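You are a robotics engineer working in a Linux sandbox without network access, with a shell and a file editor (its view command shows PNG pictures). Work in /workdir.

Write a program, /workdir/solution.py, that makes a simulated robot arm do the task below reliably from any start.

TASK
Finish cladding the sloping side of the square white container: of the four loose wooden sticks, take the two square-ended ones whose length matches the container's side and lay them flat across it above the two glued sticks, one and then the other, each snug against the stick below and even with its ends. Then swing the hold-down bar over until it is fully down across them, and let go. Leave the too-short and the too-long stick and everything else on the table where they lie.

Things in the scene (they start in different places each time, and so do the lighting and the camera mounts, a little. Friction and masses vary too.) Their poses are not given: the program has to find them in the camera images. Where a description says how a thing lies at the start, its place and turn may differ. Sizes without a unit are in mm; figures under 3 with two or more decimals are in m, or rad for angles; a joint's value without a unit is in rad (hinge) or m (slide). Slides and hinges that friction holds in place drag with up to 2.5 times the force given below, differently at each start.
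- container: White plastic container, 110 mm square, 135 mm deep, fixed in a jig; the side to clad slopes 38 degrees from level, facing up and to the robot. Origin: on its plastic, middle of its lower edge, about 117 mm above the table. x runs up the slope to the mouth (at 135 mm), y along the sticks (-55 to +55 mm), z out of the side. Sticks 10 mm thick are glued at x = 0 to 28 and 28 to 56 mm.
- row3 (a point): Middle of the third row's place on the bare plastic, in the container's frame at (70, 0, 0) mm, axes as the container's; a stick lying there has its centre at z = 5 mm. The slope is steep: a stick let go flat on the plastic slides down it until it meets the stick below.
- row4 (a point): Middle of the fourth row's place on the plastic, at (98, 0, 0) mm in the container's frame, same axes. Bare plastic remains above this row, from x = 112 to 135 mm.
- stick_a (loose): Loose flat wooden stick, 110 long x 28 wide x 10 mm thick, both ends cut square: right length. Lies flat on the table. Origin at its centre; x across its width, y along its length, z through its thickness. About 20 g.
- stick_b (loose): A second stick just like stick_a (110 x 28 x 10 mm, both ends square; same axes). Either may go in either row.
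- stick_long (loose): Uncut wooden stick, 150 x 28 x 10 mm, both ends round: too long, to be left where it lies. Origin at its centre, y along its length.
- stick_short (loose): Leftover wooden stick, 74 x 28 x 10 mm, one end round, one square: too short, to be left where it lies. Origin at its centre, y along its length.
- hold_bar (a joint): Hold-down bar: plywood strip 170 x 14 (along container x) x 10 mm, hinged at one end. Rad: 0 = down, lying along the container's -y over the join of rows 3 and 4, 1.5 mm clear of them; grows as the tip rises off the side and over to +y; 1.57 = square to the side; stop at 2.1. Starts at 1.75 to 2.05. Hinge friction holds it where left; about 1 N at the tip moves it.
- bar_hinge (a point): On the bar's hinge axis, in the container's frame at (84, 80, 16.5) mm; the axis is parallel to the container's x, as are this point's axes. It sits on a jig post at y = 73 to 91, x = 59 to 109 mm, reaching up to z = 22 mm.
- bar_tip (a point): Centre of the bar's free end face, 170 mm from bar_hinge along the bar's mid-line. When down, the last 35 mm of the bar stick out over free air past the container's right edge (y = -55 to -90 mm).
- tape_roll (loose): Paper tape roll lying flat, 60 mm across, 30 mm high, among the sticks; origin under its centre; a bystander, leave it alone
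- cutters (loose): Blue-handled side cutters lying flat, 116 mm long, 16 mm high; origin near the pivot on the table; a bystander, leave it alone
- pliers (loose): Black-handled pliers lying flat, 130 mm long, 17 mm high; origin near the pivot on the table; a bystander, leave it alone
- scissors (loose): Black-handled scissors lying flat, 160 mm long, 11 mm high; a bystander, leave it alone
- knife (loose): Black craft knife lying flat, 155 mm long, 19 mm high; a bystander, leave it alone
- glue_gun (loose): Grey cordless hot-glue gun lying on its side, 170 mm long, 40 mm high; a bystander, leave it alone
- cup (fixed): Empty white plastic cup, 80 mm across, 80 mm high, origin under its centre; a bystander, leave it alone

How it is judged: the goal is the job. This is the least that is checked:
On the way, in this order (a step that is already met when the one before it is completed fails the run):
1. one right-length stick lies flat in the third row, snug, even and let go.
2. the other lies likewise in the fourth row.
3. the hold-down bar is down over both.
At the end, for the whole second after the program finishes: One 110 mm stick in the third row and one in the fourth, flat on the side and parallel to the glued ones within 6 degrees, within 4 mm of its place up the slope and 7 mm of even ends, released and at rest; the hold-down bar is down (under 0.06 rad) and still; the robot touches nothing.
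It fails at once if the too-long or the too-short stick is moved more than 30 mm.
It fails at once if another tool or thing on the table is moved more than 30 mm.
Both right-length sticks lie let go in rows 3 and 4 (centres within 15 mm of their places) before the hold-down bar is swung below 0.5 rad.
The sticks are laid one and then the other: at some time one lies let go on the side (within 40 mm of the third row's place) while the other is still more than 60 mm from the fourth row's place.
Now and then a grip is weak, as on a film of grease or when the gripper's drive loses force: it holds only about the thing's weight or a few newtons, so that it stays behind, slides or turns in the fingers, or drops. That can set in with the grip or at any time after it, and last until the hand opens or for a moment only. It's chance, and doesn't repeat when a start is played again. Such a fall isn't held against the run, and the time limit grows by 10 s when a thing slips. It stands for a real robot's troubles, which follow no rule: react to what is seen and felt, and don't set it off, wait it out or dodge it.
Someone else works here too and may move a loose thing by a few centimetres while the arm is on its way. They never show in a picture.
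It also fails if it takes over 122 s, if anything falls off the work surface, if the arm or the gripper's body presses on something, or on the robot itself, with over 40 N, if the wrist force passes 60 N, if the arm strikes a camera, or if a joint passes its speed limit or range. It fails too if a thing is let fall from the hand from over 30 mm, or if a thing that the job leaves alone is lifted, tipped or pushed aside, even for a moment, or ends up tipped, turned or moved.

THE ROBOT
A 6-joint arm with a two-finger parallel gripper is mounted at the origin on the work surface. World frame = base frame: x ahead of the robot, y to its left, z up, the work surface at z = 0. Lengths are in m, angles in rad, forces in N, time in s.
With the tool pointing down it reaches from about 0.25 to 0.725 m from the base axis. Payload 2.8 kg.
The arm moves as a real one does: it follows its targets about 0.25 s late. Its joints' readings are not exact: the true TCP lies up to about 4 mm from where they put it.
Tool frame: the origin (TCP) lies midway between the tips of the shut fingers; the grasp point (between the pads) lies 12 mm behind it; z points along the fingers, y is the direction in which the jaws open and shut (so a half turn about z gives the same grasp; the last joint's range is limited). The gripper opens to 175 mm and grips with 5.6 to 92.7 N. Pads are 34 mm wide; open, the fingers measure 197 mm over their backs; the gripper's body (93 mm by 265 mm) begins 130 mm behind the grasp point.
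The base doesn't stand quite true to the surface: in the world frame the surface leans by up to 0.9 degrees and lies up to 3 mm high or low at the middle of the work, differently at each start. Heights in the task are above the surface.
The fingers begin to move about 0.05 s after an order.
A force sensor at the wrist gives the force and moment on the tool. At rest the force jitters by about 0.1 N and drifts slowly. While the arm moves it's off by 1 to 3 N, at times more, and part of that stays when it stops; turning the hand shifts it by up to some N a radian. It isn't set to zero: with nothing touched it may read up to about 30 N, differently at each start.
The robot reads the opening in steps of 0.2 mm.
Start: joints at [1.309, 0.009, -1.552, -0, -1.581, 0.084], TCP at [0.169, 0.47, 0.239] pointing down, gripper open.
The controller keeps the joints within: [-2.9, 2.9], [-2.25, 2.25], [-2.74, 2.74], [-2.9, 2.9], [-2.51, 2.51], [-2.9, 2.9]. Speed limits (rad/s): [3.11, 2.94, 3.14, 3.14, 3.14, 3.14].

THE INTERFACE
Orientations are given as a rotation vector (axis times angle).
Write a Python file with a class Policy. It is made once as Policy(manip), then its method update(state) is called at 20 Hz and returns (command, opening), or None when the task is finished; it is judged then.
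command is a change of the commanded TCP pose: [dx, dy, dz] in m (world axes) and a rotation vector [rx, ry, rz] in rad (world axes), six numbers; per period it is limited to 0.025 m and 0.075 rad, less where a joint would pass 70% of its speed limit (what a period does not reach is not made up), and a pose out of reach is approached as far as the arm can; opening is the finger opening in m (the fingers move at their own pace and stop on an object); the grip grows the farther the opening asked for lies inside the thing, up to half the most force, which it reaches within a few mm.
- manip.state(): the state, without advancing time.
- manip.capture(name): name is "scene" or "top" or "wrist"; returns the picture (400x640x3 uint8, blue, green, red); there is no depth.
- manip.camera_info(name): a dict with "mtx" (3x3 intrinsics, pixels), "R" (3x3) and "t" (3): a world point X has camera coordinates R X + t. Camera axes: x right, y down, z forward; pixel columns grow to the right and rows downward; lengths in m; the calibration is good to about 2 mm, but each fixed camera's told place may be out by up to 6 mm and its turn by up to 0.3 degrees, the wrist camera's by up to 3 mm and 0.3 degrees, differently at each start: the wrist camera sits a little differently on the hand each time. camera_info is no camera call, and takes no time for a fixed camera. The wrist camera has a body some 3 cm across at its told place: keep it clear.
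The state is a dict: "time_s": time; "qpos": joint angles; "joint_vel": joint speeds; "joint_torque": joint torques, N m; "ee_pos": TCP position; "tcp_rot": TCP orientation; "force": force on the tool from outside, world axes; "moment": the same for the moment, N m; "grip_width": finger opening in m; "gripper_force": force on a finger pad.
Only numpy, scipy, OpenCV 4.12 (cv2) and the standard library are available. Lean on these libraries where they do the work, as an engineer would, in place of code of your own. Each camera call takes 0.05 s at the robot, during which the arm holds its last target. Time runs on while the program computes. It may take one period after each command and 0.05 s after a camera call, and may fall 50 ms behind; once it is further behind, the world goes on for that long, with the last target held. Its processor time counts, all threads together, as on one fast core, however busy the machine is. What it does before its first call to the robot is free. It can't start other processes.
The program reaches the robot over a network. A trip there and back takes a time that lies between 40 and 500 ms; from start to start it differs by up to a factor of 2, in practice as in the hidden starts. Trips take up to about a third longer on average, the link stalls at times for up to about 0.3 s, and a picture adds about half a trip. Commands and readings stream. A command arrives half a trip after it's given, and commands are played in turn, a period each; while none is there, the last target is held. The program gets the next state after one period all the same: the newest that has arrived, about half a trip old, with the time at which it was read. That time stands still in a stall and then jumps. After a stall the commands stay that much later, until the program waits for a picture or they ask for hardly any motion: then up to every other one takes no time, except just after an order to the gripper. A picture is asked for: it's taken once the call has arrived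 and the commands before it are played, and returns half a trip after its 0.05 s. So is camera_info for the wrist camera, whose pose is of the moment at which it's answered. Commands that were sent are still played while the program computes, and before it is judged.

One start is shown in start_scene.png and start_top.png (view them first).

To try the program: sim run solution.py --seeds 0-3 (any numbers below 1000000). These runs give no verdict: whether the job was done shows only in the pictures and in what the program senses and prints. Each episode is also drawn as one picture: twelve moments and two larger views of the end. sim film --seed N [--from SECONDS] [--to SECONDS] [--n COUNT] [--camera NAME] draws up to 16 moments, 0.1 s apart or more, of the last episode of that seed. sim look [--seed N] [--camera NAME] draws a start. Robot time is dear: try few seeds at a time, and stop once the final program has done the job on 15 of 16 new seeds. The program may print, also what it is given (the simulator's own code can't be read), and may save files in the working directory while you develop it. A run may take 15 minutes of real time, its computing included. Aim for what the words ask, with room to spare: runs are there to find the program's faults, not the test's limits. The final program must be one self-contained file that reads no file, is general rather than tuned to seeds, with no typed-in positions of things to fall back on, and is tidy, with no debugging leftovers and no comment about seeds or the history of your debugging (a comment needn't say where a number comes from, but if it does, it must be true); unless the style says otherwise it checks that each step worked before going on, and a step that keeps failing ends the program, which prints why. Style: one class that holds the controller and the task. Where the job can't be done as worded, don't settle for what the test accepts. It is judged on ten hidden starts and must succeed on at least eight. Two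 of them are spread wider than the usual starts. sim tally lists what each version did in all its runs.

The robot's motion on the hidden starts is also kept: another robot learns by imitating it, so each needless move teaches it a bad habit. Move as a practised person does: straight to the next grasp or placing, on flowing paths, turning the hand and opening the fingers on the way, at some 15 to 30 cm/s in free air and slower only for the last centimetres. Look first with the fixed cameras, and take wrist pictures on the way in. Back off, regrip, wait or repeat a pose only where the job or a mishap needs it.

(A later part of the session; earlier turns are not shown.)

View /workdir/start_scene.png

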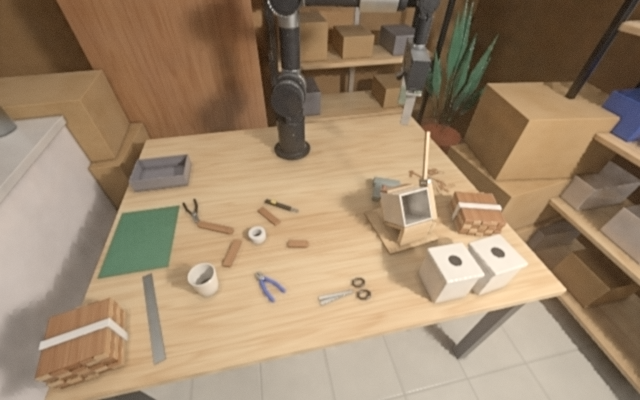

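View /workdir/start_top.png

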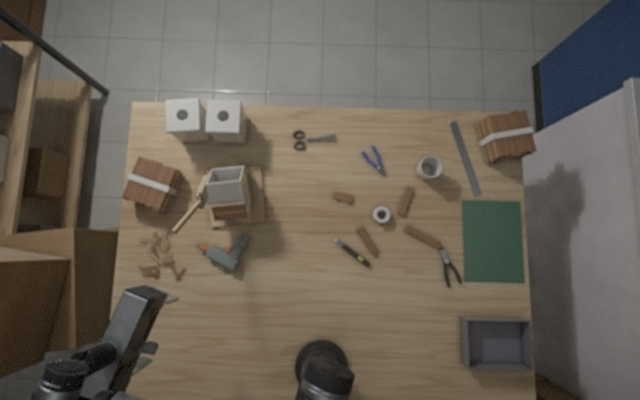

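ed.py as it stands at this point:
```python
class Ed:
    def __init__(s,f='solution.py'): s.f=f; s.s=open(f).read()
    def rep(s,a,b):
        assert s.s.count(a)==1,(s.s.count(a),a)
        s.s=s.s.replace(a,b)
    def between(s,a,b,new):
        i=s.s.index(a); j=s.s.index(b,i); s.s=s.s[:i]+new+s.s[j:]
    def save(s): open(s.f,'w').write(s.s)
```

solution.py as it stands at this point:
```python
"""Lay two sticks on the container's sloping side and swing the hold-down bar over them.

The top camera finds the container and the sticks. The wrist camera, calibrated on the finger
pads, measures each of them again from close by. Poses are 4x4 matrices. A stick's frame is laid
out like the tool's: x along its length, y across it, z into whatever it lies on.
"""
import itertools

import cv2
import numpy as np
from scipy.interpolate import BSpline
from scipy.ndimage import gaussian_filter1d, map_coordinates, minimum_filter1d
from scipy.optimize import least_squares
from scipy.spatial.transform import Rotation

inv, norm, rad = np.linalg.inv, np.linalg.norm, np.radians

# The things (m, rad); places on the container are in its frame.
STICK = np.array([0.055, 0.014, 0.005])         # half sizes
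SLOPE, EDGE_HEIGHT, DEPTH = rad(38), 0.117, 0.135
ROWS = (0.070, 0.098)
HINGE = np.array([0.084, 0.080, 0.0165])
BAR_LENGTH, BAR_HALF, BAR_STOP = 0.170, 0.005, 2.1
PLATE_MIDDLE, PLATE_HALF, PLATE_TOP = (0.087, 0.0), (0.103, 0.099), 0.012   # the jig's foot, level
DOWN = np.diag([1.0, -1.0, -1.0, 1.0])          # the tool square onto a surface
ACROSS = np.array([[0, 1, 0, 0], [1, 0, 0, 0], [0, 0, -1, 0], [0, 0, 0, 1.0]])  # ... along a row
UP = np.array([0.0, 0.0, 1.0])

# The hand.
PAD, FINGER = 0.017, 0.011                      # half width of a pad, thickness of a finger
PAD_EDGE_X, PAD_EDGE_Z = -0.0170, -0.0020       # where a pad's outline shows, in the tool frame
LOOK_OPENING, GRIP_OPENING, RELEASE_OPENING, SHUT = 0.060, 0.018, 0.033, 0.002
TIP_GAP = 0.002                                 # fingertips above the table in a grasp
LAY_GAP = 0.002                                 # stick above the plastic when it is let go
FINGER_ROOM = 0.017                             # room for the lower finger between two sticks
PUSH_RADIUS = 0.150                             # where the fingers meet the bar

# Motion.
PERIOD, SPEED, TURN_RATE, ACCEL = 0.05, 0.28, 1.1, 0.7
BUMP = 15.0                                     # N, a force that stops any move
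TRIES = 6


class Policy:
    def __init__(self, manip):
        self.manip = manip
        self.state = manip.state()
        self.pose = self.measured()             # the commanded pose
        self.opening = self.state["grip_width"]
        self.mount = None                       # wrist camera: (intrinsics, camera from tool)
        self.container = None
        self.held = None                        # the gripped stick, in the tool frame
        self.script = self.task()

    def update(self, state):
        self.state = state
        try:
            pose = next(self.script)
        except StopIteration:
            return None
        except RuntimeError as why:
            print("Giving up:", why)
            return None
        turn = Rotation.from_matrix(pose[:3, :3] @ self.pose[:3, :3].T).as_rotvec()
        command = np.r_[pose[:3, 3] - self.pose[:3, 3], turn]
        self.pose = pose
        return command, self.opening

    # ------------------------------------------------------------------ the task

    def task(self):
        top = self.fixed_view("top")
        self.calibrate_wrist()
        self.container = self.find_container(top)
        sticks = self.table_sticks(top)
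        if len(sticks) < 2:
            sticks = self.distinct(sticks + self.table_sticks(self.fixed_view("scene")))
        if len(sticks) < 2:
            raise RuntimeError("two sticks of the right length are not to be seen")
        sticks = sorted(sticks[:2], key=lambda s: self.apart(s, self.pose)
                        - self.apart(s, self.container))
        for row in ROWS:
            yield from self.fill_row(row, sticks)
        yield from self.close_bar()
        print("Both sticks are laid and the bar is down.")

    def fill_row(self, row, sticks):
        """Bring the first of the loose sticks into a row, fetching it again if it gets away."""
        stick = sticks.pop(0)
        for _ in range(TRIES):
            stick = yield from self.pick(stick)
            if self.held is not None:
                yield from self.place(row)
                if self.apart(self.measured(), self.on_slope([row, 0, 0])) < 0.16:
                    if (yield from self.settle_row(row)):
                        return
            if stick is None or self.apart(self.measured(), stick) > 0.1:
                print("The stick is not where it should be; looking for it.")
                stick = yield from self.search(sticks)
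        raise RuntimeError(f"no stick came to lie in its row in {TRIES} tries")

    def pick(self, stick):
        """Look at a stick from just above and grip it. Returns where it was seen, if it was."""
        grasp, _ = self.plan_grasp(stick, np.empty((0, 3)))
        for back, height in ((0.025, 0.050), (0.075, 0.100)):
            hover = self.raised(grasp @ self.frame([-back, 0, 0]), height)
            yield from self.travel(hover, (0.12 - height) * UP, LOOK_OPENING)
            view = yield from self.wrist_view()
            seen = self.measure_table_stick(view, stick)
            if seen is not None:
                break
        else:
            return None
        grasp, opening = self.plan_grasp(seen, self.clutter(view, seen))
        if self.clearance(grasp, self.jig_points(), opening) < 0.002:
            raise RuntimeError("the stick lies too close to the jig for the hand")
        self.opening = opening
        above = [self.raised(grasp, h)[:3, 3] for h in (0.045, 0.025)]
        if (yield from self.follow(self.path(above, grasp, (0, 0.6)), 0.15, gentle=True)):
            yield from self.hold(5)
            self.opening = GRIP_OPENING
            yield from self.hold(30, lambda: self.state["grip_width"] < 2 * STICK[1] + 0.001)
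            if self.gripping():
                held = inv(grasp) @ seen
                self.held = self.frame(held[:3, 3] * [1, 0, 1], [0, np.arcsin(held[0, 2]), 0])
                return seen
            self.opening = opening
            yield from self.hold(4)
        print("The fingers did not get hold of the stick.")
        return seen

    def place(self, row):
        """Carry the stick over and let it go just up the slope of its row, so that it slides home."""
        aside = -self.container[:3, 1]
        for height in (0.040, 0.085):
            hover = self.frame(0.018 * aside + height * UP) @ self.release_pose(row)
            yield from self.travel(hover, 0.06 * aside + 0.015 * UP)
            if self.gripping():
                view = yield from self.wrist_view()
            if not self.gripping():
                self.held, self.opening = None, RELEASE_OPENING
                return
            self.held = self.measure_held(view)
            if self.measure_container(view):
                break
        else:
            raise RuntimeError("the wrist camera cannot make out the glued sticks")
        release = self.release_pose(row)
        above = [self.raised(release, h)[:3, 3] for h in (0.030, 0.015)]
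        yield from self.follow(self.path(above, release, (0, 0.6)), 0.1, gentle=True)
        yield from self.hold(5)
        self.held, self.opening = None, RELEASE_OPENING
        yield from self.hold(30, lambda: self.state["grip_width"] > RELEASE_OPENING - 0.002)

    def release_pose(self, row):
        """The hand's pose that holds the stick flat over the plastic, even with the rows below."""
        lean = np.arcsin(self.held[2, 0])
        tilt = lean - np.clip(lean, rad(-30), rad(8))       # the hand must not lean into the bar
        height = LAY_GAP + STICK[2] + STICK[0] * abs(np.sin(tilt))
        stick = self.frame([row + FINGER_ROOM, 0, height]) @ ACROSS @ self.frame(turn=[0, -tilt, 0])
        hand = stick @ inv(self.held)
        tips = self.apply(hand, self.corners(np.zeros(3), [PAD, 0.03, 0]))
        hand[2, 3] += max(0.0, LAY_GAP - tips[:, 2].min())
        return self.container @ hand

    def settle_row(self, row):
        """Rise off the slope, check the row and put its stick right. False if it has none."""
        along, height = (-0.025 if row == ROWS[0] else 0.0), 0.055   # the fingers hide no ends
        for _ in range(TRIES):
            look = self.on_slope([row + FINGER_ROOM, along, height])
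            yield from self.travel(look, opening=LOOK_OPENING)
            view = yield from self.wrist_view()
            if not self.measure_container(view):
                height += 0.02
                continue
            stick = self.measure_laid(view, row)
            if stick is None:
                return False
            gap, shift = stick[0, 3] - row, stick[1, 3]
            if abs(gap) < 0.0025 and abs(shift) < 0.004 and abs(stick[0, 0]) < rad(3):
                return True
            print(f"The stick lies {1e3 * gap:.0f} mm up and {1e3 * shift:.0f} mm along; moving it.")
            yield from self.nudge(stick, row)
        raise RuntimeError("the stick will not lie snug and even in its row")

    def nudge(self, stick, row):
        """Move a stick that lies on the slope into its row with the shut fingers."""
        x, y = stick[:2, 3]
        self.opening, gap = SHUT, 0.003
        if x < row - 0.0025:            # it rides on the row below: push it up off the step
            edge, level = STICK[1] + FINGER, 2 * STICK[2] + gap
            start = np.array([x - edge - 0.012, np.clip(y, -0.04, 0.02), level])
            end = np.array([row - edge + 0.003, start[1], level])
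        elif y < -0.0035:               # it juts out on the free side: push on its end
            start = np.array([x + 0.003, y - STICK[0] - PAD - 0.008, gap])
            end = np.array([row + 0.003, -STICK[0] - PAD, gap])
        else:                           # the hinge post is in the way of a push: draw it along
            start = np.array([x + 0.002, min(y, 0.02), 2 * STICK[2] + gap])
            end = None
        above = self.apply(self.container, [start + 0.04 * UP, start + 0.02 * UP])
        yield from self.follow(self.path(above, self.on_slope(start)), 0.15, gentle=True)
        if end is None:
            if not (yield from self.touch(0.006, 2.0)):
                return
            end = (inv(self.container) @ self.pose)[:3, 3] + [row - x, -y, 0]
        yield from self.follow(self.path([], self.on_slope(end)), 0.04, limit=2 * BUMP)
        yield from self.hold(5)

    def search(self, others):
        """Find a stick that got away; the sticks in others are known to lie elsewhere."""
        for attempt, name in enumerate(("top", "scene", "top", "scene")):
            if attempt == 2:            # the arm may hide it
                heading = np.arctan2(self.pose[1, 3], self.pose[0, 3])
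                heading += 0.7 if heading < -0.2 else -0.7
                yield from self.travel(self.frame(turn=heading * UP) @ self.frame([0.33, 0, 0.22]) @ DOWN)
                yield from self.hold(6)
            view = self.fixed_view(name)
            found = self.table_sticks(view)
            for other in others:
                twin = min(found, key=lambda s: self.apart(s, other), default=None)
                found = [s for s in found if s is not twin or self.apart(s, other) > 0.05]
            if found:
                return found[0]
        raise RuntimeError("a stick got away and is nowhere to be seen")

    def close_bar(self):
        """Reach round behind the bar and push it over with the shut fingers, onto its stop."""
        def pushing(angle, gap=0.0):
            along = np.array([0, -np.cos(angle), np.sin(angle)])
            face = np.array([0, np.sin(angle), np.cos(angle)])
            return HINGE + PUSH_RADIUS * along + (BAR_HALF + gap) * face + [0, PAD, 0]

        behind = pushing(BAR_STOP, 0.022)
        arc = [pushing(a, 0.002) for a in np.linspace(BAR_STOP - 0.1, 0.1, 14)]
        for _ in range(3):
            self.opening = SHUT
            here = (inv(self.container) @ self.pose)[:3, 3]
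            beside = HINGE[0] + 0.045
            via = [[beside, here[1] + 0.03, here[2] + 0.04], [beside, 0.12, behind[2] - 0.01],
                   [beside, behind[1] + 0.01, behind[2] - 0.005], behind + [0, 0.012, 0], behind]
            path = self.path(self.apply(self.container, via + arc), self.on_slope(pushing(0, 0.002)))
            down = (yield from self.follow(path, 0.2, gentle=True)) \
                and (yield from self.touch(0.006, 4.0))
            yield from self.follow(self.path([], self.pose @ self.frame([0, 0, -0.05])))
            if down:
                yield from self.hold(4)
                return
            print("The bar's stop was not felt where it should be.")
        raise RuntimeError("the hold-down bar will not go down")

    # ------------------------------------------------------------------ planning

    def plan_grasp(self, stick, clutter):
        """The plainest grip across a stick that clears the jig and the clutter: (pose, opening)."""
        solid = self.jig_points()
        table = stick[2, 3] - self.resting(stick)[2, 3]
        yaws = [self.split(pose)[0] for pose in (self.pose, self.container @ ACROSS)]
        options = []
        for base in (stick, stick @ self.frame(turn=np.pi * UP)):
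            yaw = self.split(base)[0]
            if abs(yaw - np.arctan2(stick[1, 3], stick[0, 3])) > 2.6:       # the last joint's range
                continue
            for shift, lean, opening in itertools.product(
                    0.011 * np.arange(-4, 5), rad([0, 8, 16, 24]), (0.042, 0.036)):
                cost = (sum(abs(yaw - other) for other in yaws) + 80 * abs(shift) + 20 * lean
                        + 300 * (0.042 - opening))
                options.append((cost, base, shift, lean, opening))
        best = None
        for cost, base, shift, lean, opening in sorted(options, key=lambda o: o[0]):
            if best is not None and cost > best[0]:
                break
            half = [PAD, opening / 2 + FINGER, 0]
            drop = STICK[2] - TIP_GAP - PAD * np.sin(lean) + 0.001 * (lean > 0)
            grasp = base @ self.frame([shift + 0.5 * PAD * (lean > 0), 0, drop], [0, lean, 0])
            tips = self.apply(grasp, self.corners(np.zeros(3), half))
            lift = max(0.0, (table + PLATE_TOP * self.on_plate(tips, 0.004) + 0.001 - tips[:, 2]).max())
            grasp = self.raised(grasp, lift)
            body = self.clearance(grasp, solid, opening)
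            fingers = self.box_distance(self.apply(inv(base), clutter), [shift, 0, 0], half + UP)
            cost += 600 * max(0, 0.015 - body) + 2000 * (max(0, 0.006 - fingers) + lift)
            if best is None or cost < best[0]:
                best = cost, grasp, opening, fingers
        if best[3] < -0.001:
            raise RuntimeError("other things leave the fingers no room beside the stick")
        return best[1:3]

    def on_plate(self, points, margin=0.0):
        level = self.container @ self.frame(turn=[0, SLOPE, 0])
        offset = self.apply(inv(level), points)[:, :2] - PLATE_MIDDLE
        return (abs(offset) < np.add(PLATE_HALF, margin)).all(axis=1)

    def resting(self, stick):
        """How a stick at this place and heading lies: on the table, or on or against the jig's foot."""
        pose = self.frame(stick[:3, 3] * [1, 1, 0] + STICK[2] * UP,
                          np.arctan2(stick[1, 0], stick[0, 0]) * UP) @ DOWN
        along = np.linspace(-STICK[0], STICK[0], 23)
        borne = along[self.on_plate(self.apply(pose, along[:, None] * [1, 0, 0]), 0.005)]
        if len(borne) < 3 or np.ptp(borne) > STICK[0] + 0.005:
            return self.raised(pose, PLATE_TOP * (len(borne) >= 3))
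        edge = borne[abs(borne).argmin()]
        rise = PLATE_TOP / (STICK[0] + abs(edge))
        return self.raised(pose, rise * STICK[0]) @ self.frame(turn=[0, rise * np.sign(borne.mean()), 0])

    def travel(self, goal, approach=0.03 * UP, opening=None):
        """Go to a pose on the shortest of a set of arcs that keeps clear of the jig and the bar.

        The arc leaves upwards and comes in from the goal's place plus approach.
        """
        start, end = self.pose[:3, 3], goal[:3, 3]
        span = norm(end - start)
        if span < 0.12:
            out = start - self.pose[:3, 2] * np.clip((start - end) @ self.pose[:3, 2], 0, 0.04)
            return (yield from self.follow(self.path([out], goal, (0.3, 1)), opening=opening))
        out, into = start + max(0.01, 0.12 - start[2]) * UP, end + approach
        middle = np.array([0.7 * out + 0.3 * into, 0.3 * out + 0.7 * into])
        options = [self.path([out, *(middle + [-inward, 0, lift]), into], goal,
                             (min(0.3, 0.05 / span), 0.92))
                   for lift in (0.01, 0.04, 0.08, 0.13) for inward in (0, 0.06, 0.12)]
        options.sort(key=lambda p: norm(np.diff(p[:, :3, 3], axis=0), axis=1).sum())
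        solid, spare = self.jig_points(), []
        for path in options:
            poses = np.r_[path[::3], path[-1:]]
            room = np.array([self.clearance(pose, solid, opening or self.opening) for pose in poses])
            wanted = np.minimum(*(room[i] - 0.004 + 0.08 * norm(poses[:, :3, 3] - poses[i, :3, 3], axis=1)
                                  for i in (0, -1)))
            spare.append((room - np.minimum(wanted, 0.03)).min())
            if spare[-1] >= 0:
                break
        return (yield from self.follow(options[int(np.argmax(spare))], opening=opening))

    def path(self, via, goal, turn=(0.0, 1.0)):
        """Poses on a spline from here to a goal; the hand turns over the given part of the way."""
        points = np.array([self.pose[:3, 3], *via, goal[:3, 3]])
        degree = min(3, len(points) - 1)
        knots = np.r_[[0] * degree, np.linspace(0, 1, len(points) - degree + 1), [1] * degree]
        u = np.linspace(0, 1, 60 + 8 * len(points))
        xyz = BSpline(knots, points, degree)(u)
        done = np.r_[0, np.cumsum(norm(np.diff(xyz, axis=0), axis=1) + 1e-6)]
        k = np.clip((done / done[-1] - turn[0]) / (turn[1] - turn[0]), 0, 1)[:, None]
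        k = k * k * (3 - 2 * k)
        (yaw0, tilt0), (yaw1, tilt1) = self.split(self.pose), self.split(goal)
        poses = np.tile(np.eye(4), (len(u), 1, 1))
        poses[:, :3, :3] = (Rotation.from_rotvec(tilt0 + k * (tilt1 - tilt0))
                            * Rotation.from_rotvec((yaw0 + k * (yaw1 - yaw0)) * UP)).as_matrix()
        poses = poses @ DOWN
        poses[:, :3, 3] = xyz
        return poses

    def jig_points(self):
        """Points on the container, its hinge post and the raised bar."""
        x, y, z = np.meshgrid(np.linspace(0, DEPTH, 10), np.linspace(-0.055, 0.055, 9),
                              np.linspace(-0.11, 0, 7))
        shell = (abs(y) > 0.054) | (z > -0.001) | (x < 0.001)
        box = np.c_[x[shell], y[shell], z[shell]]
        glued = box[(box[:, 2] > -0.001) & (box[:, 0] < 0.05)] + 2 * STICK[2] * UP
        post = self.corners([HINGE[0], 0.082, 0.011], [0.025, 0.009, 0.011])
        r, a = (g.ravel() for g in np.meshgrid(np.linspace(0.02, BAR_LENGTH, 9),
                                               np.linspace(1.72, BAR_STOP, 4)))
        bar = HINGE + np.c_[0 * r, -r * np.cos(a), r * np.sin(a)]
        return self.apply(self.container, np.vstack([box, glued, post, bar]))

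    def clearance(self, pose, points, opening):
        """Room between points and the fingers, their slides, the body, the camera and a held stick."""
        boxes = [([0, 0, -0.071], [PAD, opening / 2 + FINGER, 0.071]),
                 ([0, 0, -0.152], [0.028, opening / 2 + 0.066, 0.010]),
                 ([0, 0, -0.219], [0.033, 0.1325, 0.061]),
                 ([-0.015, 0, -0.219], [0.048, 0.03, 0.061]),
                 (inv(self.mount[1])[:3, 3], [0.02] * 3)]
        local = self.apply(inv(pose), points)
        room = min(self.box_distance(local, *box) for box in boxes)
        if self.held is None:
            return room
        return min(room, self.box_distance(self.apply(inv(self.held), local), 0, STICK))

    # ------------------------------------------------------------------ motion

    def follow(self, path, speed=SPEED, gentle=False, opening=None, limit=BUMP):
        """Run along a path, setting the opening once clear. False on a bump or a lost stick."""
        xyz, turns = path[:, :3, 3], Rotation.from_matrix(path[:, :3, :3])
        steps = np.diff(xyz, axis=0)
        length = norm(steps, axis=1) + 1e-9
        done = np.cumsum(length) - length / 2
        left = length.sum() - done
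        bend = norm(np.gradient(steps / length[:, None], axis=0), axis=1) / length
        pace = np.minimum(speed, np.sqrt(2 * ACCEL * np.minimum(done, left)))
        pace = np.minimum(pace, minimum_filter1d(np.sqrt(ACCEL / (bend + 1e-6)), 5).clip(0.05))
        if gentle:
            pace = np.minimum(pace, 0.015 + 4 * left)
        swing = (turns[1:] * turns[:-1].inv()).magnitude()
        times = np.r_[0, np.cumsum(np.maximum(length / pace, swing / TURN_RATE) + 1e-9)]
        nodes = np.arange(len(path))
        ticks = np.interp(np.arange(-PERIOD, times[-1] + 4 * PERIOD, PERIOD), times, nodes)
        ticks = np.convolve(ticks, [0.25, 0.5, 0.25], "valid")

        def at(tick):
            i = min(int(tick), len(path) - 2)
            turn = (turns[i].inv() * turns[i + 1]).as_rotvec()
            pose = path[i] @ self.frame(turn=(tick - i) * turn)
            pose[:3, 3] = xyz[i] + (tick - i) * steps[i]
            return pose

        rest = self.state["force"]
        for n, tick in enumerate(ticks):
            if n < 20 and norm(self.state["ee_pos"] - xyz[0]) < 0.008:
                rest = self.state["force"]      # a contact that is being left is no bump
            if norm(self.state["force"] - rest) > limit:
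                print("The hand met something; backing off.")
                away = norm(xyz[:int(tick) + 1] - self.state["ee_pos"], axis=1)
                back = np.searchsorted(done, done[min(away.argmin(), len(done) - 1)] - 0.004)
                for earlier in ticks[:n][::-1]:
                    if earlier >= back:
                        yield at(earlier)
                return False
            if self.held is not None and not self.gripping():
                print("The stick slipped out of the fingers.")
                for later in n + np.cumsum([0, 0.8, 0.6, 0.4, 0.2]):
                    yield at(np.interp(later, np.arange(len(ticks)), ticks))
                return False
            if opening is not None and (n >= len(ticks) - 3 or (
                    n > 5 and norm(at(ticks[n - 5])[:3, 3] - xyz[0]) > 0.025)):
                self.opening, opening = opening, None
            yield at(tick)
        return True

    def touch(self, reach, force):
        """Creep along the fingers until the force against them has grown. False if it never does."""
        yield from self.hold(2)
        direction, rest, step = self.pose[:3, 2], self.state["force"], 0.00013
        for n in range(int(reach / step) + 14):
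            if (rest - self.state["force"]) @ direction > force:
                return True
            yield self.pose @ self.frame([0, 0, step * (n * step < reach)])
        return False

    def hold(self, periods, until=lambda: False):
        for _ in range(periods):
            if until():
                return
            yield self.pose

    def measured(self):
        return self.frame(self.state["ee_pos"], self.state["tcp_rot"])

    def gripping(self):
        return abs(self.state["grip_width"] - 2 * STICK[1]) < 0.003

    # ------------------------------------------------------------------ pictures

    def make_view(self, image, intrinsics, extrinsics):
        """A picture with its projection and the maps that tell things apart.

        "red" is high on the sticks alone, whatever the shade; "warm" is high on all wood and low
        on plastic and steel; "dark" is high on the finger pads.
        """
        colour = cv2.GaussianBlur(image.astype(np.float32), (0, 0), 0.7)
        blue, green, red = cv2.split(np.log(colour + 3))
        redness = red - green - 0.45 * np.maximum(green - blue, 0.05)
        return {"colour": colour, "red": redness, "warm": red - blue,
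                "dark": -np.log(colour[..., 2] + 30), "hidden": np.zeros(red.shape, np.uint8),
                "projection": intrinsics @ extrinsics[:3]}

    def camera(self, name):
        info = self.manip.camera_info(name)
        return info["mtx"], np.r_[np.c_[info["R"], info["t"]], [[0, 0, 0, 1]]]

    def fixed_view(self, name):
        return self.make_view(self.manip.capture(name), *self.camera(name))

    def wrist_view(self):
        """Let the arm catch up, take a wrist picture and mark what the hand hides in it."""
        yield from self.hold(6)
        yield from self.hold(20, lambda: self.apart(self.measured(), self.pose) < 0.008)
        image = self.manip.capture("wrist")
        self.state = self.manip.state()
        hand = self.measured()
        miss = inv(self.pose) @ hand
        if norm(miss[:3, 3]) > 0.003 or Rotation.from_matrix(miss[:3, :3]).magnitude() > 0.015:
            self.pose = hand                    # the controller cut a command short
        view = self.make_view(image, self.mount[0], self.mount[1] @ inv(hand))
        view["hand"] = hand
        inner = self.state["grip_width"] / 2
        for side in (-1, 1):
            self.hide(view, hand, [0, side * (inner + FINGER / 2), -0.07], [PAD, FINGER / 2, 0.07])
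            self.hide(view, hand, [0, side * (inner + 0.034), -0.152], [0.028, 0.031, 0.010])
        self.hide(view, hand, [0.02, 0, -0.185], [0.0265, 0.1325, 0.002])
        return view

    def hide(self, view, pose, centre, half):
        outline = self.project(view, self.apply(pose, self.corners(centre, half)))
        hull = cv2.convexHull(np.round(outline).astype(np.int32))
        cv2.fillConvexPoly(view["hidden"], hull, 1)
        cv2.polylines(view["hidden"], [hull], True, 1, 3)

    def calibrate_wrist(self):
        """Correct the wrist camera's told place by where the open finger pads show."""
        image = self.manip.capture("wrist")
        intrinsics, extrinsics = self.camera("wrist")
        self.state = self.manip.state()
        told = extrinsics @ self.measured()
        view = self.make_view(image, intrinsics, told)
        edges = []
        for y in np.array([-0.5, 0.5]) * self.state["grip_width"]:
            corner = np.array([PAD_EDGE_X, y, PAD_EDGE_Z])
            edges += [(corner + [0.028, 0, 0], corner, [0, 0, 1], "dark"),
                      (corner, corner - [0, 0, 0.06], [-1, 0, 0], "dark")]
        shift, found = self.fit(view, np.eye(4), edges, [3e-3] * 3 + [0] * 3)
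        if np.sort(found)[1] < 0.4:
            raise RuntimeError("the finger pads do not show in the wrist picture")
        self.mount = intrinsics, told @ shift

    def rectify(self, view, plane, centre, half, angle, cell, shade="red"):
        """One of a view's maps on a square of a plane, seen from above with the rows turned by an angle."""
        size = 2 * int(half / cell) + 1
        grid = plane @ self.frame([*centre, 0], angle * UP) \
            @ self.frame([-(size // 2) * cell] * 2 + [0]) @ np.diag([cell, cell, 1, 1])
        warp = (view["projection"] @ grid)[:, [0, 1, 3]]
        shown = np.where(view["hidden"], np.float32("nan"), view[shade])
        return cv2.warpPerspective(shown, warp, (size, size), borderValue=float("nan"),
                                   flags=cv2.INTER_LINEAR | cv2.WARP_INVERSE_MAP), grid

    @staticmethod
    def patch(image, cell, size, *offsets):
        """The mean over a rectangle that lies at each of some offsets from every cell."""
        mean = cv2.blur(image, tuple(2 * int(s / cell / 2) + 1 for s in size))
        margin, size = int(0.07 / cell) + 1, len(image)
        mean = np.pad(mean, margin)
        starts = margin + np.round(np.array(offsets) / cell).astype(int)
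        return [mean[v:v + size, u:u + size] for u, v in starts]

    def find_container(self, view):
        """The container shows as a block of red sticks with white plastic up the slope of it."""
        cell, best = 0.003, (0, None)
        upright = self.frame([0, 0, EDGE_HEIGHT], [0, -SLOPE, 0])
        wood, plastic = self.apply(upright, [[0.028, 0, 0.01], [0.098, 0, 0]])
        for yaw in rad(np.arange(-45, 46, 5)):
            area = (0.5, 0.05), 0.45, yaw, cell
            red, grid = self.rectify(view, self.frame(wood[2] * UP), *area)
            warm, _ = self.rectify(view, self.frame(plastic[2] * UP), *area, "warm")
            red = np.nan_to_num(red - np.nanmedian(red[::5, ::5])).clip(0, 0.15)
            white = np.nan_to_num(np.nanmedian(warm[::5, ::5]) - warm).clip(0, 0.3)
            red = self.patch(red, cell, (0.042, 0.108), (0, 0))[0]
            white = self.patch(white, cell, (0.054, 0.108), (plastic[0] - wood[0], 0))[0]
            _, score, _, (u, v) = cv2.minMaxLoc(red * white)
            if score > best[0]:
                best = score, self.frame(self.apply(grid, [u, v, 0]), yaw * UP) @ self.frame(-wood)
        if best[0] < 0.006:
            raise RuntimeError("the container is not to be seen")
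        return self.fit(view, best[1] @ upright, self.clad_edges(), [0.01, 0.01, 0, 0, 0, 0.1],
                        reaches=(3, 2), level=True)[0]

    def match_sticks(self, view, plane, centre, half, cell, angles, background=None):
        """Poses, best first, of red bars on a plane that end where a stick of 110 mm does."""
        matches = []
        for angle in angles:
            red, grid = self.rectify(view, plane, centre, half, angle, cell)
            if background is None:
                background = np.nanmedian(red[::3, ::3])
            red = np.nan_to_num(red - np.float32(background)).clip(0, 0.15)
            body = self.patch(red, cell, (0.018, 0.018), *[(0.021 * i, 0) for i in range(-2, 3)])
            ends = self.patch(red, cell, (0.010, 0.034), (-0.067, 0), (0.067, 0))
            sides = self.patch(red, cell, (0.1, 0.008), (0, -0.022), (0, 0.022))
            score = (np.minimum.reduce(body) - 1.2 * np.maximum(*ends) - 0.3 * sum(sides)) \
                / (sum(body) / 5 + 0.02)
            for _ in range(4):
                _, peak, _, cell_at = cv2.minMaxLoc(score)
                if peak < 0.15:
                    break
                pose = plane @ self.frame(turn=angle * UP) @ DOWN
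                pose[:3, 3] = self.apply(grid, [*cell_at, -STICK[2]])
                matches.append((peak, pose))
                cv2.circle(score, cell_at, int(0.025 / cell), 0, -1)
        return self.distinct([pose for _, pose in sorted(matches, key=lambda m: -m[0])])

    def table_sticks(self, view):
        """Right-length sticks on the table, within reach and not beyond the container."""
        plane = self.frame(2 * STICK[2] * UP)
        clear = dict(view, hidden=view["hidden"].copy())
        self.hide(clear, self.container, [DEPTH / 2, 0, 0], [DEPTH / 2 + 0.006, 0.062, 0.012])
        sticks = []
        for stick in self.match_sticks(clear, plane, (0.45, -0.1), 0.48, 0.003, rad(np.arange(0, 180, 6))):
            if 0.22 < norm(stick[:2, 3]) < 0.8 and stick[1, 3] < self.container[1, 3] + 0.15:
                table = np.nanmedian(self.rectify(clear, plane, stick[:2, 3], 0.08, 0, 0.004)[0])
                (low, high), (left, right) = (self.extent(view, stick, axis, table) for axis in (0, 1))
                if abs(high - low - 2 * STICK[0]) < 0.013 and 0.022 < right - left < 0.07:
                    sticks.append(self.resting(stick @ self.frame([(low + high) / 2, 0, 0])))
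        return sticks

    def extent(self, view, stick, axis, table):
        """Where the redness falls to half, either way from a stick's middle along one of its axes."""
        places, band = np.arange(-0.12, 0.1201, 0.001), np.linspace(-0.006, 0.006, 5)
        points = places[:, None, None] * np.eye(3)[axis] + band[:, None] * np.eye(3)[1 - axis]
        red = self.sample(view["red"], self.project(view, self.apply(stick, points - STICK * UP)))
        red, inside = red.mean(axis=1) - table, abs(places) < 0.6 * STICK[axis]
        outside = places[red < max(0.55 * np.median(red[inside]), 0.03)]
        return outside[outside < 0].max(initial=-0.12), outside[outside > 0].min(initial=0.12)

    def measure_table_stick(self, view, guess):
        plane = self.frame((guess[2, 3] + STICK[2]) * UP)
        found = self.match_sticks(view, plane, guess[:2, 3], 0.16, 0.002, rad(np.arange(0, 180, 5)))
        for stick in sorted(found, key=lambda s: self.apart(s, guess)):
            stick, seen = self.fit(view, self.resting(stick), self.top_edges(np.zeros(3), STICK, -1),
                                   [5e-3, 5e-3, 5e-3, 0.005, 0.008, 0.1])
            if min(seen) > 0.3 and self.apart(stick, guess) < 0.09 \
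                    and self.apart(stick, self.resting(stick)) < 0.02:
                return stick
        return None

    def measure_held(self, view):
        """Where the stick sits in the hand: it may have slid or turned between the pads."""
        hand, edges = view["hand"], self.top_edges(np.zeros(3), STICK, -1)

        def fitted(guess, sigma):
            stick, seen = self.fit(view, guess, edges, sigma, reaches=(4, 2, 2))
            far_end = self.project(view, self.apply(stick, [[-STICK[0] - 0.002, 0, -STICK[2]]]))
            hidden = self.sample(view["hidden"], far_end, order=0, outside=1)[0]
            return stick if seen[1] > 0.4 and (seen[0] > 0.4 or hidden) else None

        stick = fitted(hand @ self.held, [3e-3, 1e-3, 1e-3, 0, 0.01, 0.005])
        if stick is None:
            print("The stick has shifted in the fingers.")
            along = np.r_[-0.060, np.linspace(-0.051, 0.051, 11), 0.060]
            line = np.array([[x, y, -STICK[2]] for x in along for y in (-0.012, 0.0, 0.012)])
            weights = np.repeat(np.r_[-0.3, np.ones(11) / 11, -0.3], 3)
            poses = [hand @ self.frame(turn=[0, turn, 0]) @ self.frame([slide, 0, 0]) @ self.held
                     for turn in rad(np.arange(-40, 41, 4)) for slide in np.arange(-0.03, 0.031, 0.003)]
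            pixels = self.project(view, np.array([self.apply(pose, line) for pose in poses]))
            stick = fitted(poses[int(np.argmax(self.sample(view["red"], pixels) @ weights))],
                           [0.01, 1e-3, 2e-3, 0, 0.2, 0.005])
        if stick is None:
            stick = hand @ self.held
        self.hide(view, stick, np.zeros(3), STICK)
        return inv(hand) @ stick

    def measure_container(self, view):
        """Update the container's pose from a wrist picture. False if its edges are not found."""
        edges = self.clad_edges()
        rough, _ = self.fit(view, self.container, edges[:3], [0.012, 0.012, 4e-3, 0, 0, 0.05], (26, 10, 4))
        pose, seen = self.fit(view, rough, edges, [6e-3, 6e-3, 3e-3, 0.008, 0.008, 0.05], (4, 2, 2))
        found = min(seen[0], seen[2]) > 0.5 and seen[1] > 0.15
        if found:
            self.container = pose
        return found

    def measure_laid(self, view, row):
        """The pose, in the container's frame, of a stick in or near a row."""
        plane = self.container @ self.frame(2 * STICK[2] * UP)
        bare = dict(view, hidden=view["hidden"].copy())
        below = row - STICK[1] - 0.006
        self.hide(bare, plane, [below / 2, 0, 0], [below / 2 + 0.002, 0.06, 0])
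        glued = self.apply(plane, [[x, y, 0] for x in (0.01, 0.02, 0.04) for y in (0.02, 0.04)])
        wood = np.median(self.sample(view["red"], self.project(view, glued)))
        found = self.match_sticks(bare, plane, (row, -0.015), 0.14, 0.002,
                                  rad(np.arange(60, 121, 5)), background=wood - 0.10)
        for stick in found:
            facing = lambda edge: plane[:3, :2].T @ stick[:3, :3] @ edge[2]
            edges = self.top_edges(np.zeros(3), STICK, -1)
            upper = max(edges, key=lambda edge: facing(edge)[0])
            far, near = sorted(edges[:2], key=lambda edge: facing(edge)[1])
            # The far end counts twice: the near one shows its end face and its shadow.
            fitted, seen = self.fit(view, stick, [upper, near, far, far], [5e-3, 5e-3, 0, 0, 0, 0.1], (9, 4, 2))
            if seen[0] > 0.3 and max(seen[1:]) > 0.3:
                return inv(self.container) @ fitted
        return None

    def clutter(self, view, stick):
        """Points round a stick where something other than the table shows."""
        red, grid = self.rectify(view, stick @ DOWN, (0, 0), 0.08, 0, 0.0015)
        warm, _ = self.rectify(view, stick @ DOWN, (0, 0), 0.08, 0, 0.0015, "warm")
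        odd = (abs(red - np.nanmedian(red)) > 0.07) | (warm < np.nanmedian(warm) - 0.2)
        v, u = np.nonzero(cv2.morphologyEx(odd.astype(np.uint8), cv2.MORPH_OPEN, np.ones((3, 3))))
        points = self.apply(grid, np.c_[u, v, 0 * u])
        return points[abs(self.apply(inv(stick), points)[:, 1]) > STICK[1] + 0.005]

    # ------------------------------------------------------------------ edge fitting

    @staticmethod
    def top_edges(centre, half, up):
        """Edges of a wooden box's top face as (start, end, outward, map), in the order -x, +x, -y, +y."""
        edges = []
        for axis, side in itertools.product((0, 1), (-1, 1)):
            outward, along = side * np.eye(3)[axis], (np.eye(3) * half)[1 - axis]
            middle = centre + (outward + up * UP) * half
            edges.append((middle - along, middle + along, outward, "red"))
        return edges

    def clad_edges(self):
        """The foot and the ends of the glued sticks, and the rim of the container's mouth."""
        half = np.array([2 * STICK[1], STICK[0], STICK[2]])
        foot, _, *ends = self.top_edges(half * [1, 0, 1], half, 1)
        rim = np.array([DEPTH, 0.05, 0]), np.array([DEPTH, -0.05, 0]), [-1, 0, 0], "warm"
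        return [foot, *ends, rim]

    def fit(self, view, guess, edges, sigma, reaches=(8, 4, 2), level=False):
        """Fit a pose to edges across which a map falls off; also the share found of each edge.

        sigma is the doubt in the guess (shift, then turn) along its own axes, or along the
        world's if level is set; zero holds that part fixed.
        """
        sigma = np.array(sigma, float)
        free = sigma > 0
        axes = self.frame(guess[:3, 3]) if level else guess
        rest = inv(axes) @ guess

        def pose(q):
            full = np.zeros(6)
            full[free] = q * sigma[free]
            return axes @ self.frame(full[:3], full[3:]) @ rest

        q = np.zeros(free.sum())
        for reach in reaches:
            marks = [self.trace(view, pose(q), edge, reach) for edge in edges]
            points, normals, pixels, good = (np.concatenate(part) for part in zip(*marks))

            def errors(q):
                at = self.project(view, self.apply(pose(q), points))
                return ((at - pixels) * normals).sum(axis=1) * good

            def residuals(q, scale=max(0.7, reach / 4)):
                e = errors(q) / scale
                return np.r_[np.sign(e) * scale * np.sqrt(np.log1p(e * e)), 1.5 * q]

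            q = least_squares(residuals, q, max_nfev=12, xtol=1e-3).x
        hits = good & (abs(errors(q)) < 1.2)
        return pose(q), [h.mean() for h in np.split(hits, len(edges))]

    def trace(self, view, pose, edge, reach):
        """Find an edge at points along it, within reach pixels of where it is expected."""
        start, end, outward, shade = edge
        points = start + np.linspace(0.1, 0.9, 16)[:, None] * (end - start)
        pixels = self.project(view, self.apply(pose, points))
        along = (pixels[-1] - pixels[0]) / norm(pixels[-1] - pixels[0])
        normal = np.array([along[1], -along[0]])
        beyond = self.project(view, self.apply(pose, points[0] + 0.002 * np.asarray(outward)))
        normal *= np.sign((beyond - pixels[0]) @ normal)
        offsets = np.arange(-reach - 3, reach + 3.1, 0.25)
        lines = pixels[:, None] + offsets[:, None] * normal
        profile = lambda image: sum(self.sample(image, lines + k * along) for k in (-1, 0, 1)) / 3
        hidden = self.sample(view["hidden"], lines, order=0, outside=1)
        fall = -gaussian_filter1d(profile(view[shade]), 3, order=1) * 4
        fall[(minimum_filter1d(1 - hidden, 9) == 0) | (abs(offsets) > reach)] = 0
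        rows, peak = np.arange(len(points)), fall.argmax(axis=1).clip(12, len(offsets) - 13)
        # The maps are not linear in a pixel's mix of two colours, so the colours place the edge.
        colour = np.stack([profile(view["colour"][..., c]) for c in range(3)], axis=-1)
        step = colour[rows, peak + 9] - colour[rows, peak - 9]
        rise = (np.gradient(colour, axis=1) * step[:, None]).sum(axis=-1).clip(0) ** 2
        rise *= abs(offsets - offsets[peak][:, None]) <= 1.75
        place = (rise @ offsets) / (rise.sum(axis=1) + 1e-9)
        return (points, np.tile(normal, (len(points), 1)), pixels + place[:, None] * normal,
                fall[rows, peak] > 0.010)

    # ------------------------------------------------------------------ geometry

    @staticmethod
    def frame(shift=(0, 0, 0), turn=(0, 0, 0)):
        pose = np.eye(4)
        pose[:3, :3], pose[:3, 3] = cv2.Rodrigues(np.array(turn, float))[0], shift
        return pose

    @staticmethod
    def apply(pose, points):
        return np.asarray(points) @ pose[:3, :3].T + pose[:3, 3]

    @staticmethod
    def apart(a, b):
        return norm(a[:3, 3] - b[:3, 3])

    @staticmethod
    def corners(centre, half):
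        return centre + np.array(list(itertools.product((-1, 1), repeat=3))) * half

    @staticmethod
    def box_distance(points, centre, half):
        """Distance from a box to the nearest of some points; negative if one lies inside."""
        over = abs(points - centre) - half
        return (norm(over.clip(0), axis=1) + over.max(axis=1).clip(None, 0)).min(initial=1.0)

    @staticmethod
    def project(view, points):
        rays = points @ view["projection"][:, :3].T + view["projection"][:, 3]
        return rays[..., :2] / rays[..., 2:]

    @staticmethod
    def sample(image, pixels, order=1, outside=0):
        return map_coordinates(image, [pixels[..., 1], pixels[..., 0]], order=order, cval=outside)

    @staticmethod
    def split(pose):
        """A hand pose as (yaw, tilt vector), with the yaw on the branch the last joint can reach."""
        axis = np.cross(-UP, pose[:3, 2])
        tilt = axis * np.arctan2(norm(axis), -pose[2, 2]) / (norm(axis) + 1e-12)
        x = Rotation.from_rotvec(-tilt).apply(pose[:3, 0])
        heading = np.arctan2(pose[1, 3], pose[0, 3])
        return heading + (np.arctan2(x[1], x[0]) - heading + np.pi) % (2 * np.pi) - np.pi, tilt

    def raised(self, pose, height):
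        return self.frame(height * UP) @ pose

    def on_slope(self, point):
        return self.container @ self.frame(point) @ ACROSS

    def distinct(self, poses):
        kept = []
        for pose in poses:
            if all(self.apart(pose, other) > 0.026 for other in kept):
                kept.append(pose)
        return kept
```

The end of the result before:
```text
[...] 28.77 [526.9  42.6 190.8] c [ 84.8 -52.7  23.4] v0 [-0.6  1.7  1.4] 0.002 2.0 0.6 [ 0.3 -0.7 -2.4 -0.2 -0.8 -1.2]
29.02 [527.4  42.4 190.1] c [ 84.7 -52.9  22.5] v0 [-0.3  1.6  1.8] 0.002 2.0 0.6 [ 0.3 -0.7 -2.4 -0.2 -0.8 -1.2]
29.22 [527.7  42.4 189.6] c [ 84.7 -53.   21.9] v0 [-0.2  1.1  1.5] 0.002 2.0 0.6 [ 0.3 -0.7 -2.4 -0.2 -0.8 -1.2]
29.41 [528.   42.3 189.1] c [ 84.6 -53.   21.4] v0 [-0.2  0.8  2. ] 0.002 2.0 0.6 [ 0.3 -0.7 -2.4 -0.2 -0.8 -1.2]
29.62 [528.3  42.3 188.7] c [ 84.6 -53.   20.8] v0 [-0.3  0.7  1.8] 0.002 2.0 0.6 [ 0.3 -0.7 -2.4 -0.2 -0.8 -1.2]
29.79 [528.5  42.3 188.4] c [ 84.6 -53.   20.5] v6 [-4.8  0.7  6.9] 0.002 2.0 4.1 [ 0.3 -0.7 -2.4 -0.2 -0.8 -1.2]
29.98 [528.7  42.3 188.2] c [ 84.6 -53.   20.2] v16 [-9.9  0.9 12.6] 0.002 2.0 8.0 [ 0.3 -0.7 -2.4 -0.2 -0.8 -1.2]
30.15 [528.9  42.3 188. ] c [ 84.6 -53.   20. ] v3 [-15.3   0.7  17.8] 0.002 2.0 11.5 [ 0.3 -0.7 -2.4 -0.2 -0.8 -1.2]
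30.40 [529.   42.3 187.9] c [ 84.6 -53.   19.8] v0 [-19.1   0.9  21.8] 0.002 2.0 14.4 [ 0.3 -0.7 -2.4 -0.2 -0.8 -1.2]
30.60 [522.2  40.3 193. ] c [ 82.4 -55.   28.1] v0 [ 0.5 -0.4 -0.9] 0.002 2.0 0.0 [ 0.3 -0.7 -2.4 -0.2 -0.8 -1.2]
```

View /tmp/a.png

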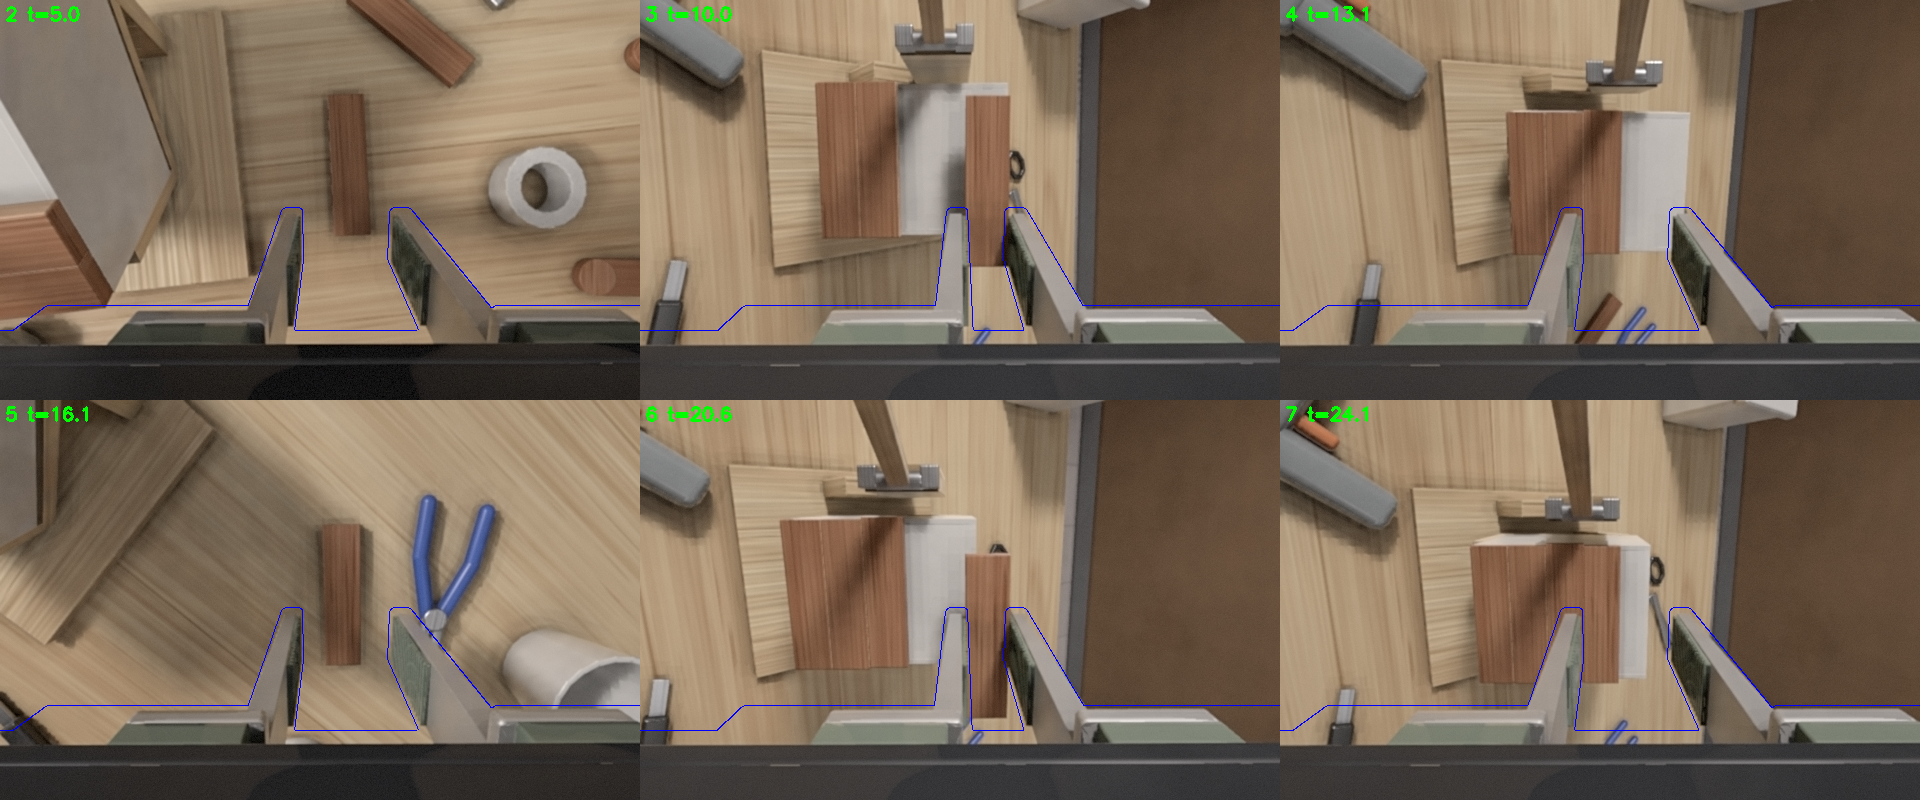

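```bash
cd /workdir; python3 - <<'E'
from ed import Ed
e=Ed()
e.rep('''        yield from self.hold(6)
        yield from self.hold(20, lambda: self.apart(self.measured(), self.pose) < 0.008)''','''        yield from self.hold(8)
        yield from self.hold(20, lambda: self.apart(self.measured(), self.pose) < 0.008)''')
e.rep("self.on_slope(pushing(0, 0.002))","self.on_slope(pushing(0, 0.001))")
e.rep("self.touch(0.006, 4.0)","self.touch(0.005, 3.5)")
e.rep("0.00013","0.0001")
e.save()
E
cat > inj.py <<'E'

_C=Policy
class Policy(_C):
    PLAN={'12385':[(0,.010,0,0),(0.003,-.028,.018,0.1)],'94180':[(-.030,-.004,.011,0),(-.002,.006,.02,-.15)],'38045':[(-.05,-.01,.012,0.0),(0,0,0,0)]}
    def place(s,row):
        s.off=s.PLAN[s.ID].pop(0) if s.PLAN[s.ID] else (0,0,0,0); s.calls=0
        yield from super().place(row)
    def release_pose(s,row):
        s.calls+=1; T=super().release_pose(row)
        if s.calls<2: return T
        return s.container@s.frame(s.off[:3])@inv(s.container)@T@s.frame(turn=[0,0,s.off[3]])
E
cat solution.py devtail.py inj.py > dev.py; sim run dev.py --seeds 1,3,4
```

```text
seed 1: ran (45.48 s, 0.8 s of it while the program computed)
  peaks (forces smoothed over 0.04 s; joint_speed as a share of its limit): {'wrist_N': 37.86, 'joint_speed': 0.27}
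  printed:
    ID 12385
    C0 [551.8 293.8 117. ][ 10.8 -38.    0. ]
    5.8 stick [ 524.2 -376.2    5.2][119.3  -0.  180. ] [1. 1. 1. 1.] moved [  1.7 -12.7]
    12.3 held [ 0.4 -0.5 -3.1][ 0.  -0.2 -0. ] [0.9 1.  0.3 0.6]
      dC True [  0.4 -14.7  -3.3][ 1.8 -0.   0.1] [1.  1.  1.  0.5]
      dC True [ 0.  -1.3 -0.1][-0.1 -0.1  0.1] [0.9 0.4 1.  0.8]
    15.6 laid [69.3  8.   5. ][  90.1    0.  -180. ] [1. 1. 1. 1.]
    The stick lies -1 mm up and 8 mm along; moving it.
    18.3 touch True [71.5  8.  11.2]
      dC True [0.1 0.1 0.3][-0.1 -0.   0.1] [0.9 0.4 1.  0.8]
    20.5 laid [69.3  2.4  5. ][ 90.3   0.  180. ] [1. 1. 1. 1.]
    24.4 stick [495.5 -45.4   3.6][ 164.2    0.  -180. ] [1. 1. 1. 1.] moved [  1.9 -13.2]
    30.0 held [ 0.4 -0.6 -3.6][ 0.  -0.4 -0. ] [1.  1.  0.3 0.6]
      dC True [-1.1 -0.1 -0.9][ 0.9 -0.   0.1] [1. 1. 1. 0.]
      dC True [1.5 0.5 1. ][-1.   0.1 -0.1] [1.  0.8 1.  1. ]
    33.1 laid [ 97.1 -25.    5. ][  91.2    0.  -180. ] [1. 1. 1. 1.]
    The stick lies -1 mm up and -25 mm along; moving it.
      dC True [-0.4  0.  -0.2][ 0.2  0.1 -0. ] [1.  0.8 1.  1. ]
    37.6 laid [96.9 -0.6  5. ][ 90.8   0.  180. ] [1.  0.2 1.  1. ]
    43.0 touch True [ 84.2 -52.9  21.1]
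    Both sticks are laid and the bar is down.
seed 3: ran (54.02 s, 1.05 s of it while the program computed)
  peaks (forces smoothed over 0.04 s; joint_speed as a share of its limit): {'wrist_N': 18.9, 'joint_speed': 0.32}; upsets: ['stick_a was moved 25 mm at 4.0 s']
  printed:
    ID 38045
    C0 [530.3  96.4 117. ][  1.9 -38.    0. ]
    5.8 stick [ 356.9 -240.2   -1.1][  -1.7   -0.  -180. ] [0.9 1.  0.5 1. ] moved [-17.6  21.8]
    11.3 held [-0.4 -0.5 -1.6][-0.   0.6 -0. ] [0.9 0.9 0.2 0.5]
      dC True [-4.  -0.6 -0.4][ 0.9 -0.  -0. ] [1.  0.9 1.  0.1]
      dC True [ 0.2 -0.7 -0.1][-0.2 -0.2  0.1] [1.  0.4 1.  0.8]
    15.3 laid None [0. 0. 0. 0.]
    The stick is not where it should be; looking for it.
    24.5 stick [406.9  93.   -2.9][ 95.7  -0.1 180. ] [0.9 1.  0.3 0.4] moved [-1.8  1.8]
    29.3 held [ 0.1 -0.4 -2.9][-0.1 -0.   0. ] [0.9 1.  0.2 0.5]
      dC True [-0.1  0.8  0. ][-0.  -0.1  0.1] [0.9 1.  1.  0.6]
      dC True [-0.2 -0.8  0.7][-0.  -0.1  0.1] [0.9 0.4 1.  0.8]
    32.8 laid [69.1 -0.9  5. ][ 90.   0. 180.] [1.  0.2 1.  1. ]
    36.5 stick [420.8 -87.3   0.1][164.3  -0.  180. ] [0.7 1.  1.  0.9] moved [-4.4  4.3]
    42.1 held [-0.3 -0.3 -1.7][-0.   0.6 -0. ] [0.9 1.  0.3 0.5]
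      dC True [ 0.   0.6 -1. ][ 0.1 -0.  -0.1] [0.9 0.9 1.  0.1]
      dC True [ 0.4 -0.1  1.2][-0.  0. -0.] [0.9 0.8 0.8 1. ]
    45.4 laid [97.3 -1.1  5. ][ 89.7   0.  180. ] [1.  0.5 1.  1. ]
    51.5 touch True [ 84.6 -52.7  20.3]
    Both sticks are laid and the bar is down.
seed 4: ran (63.53 s, 1.57 s of it while the program computed)
  peaks (forces smoothed over 0.04 s; joint_speed as a share of its limit): {'wrist_N': 30.73, 'joint_speed': 0.29}
  printed:
    ID 94180
    C0 [568.7 117.8 117. ][-12.7 -38.    0. ]
    6.0 stick [ 567.6 -421.1    6.1][ 124.6   -0.  -180. ] [0.9 1.  0.9 0.9] moved [ 3.6 -0.9]
    11.9 held [-0.8 -0.4 -2.9][0. 0. 0.] [0.  1.  0.2 0.6]
      dC True [ 2.4 -3.2 -0.3][ 1.7 -0.   0. ] [0.9 0.9 1.  0.6]
      dC True [ 0.6 -1.1  0.1][ 0.1 -0.1  0.1] [0.9 0.4 0.9 0.8]
    15.3 laid None [0.1 0.  0.1 0.1]
    The stick is not where it should be; looking for it.
    23.7 stick [464.1 162.6   4.4][  84.5   -0.  -180. ] [1.  0.9 0.7 1. ] moved [ 4.  -5.3]
    28.3 held [ 1.  -0.2 -3. ][ 0.1 -0.  -0. ] [0.9 1.  0.3 0.6]
      dC True [-0.1  0.8  0.4][-0.4 -0.  -0. ] [0.8 0.9 1.  0.6]
      dC True [-0.1 -0.6 -0. ][ 0.6 -0.   0. ] [1.  0.4 0.9 0.8]
    31.4 laid None [0.1 0.  0.1 0.1]
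    The stick is not where it should be; looking for it.
    34.9 stick [413.4 148.5   5.3][ 77.4  -0.1 180. ] [1.  1.  1.  0.9] moved [ 6.  -6.4]
    39.6 held [ 0.4 -0.2 -2.8][0.1 0.1 0. ] [0.5 1.  0.3 0.6]
      dC True [0.4 0.9 0. ][-0.6  0.  -0.1] [0.7 0.9 1.  0.6]
      dC True [-0.3 -1.3 -0.5][ 0.2 -0.1  0.1] [0.9 0.4 1.  0.8]
    42.8 laid [69.8 -0.2  5. ][ 89.8   0.  180. ] [1.  0.6 1.  1. ]
    46.6 stick [ 579.4 -134.6    6.6][ 141.6   -0.  -180. ] [0.9 1.  0.9 1. ] moved [ 2.3 -0.9]
    52.1 held [-0.3 -0.3 -2. ][-0.   0.5 -0. ] [0.9 1.  0.2 0.4]
      dC True [-0.1  1.   0.6][-0.2  0.  -0.1] [1.  0.9 1.  0.1]
      dC True [ 0.6 -0.2  0.1][ 0.3  0.1 -0.1] [0.9 0.8 1.  1. ]
    55.2 laid [97.7 -0.3  5. ][ 89.6  -0.  180. ] [1.  0.9 1.  1. ]
    61.1 touch True [ 84.2 -52.7  20.3]
    Both sticks are laid and the bar is down.
seed 1 drawn, picture: /workdir/pics/film_24_1.png
seed 3 drawn, picture: /workdir/pics/film_24_3.png
seed 4 drawn, picture: /workdir/pics/film_24_4.png
3 run
```

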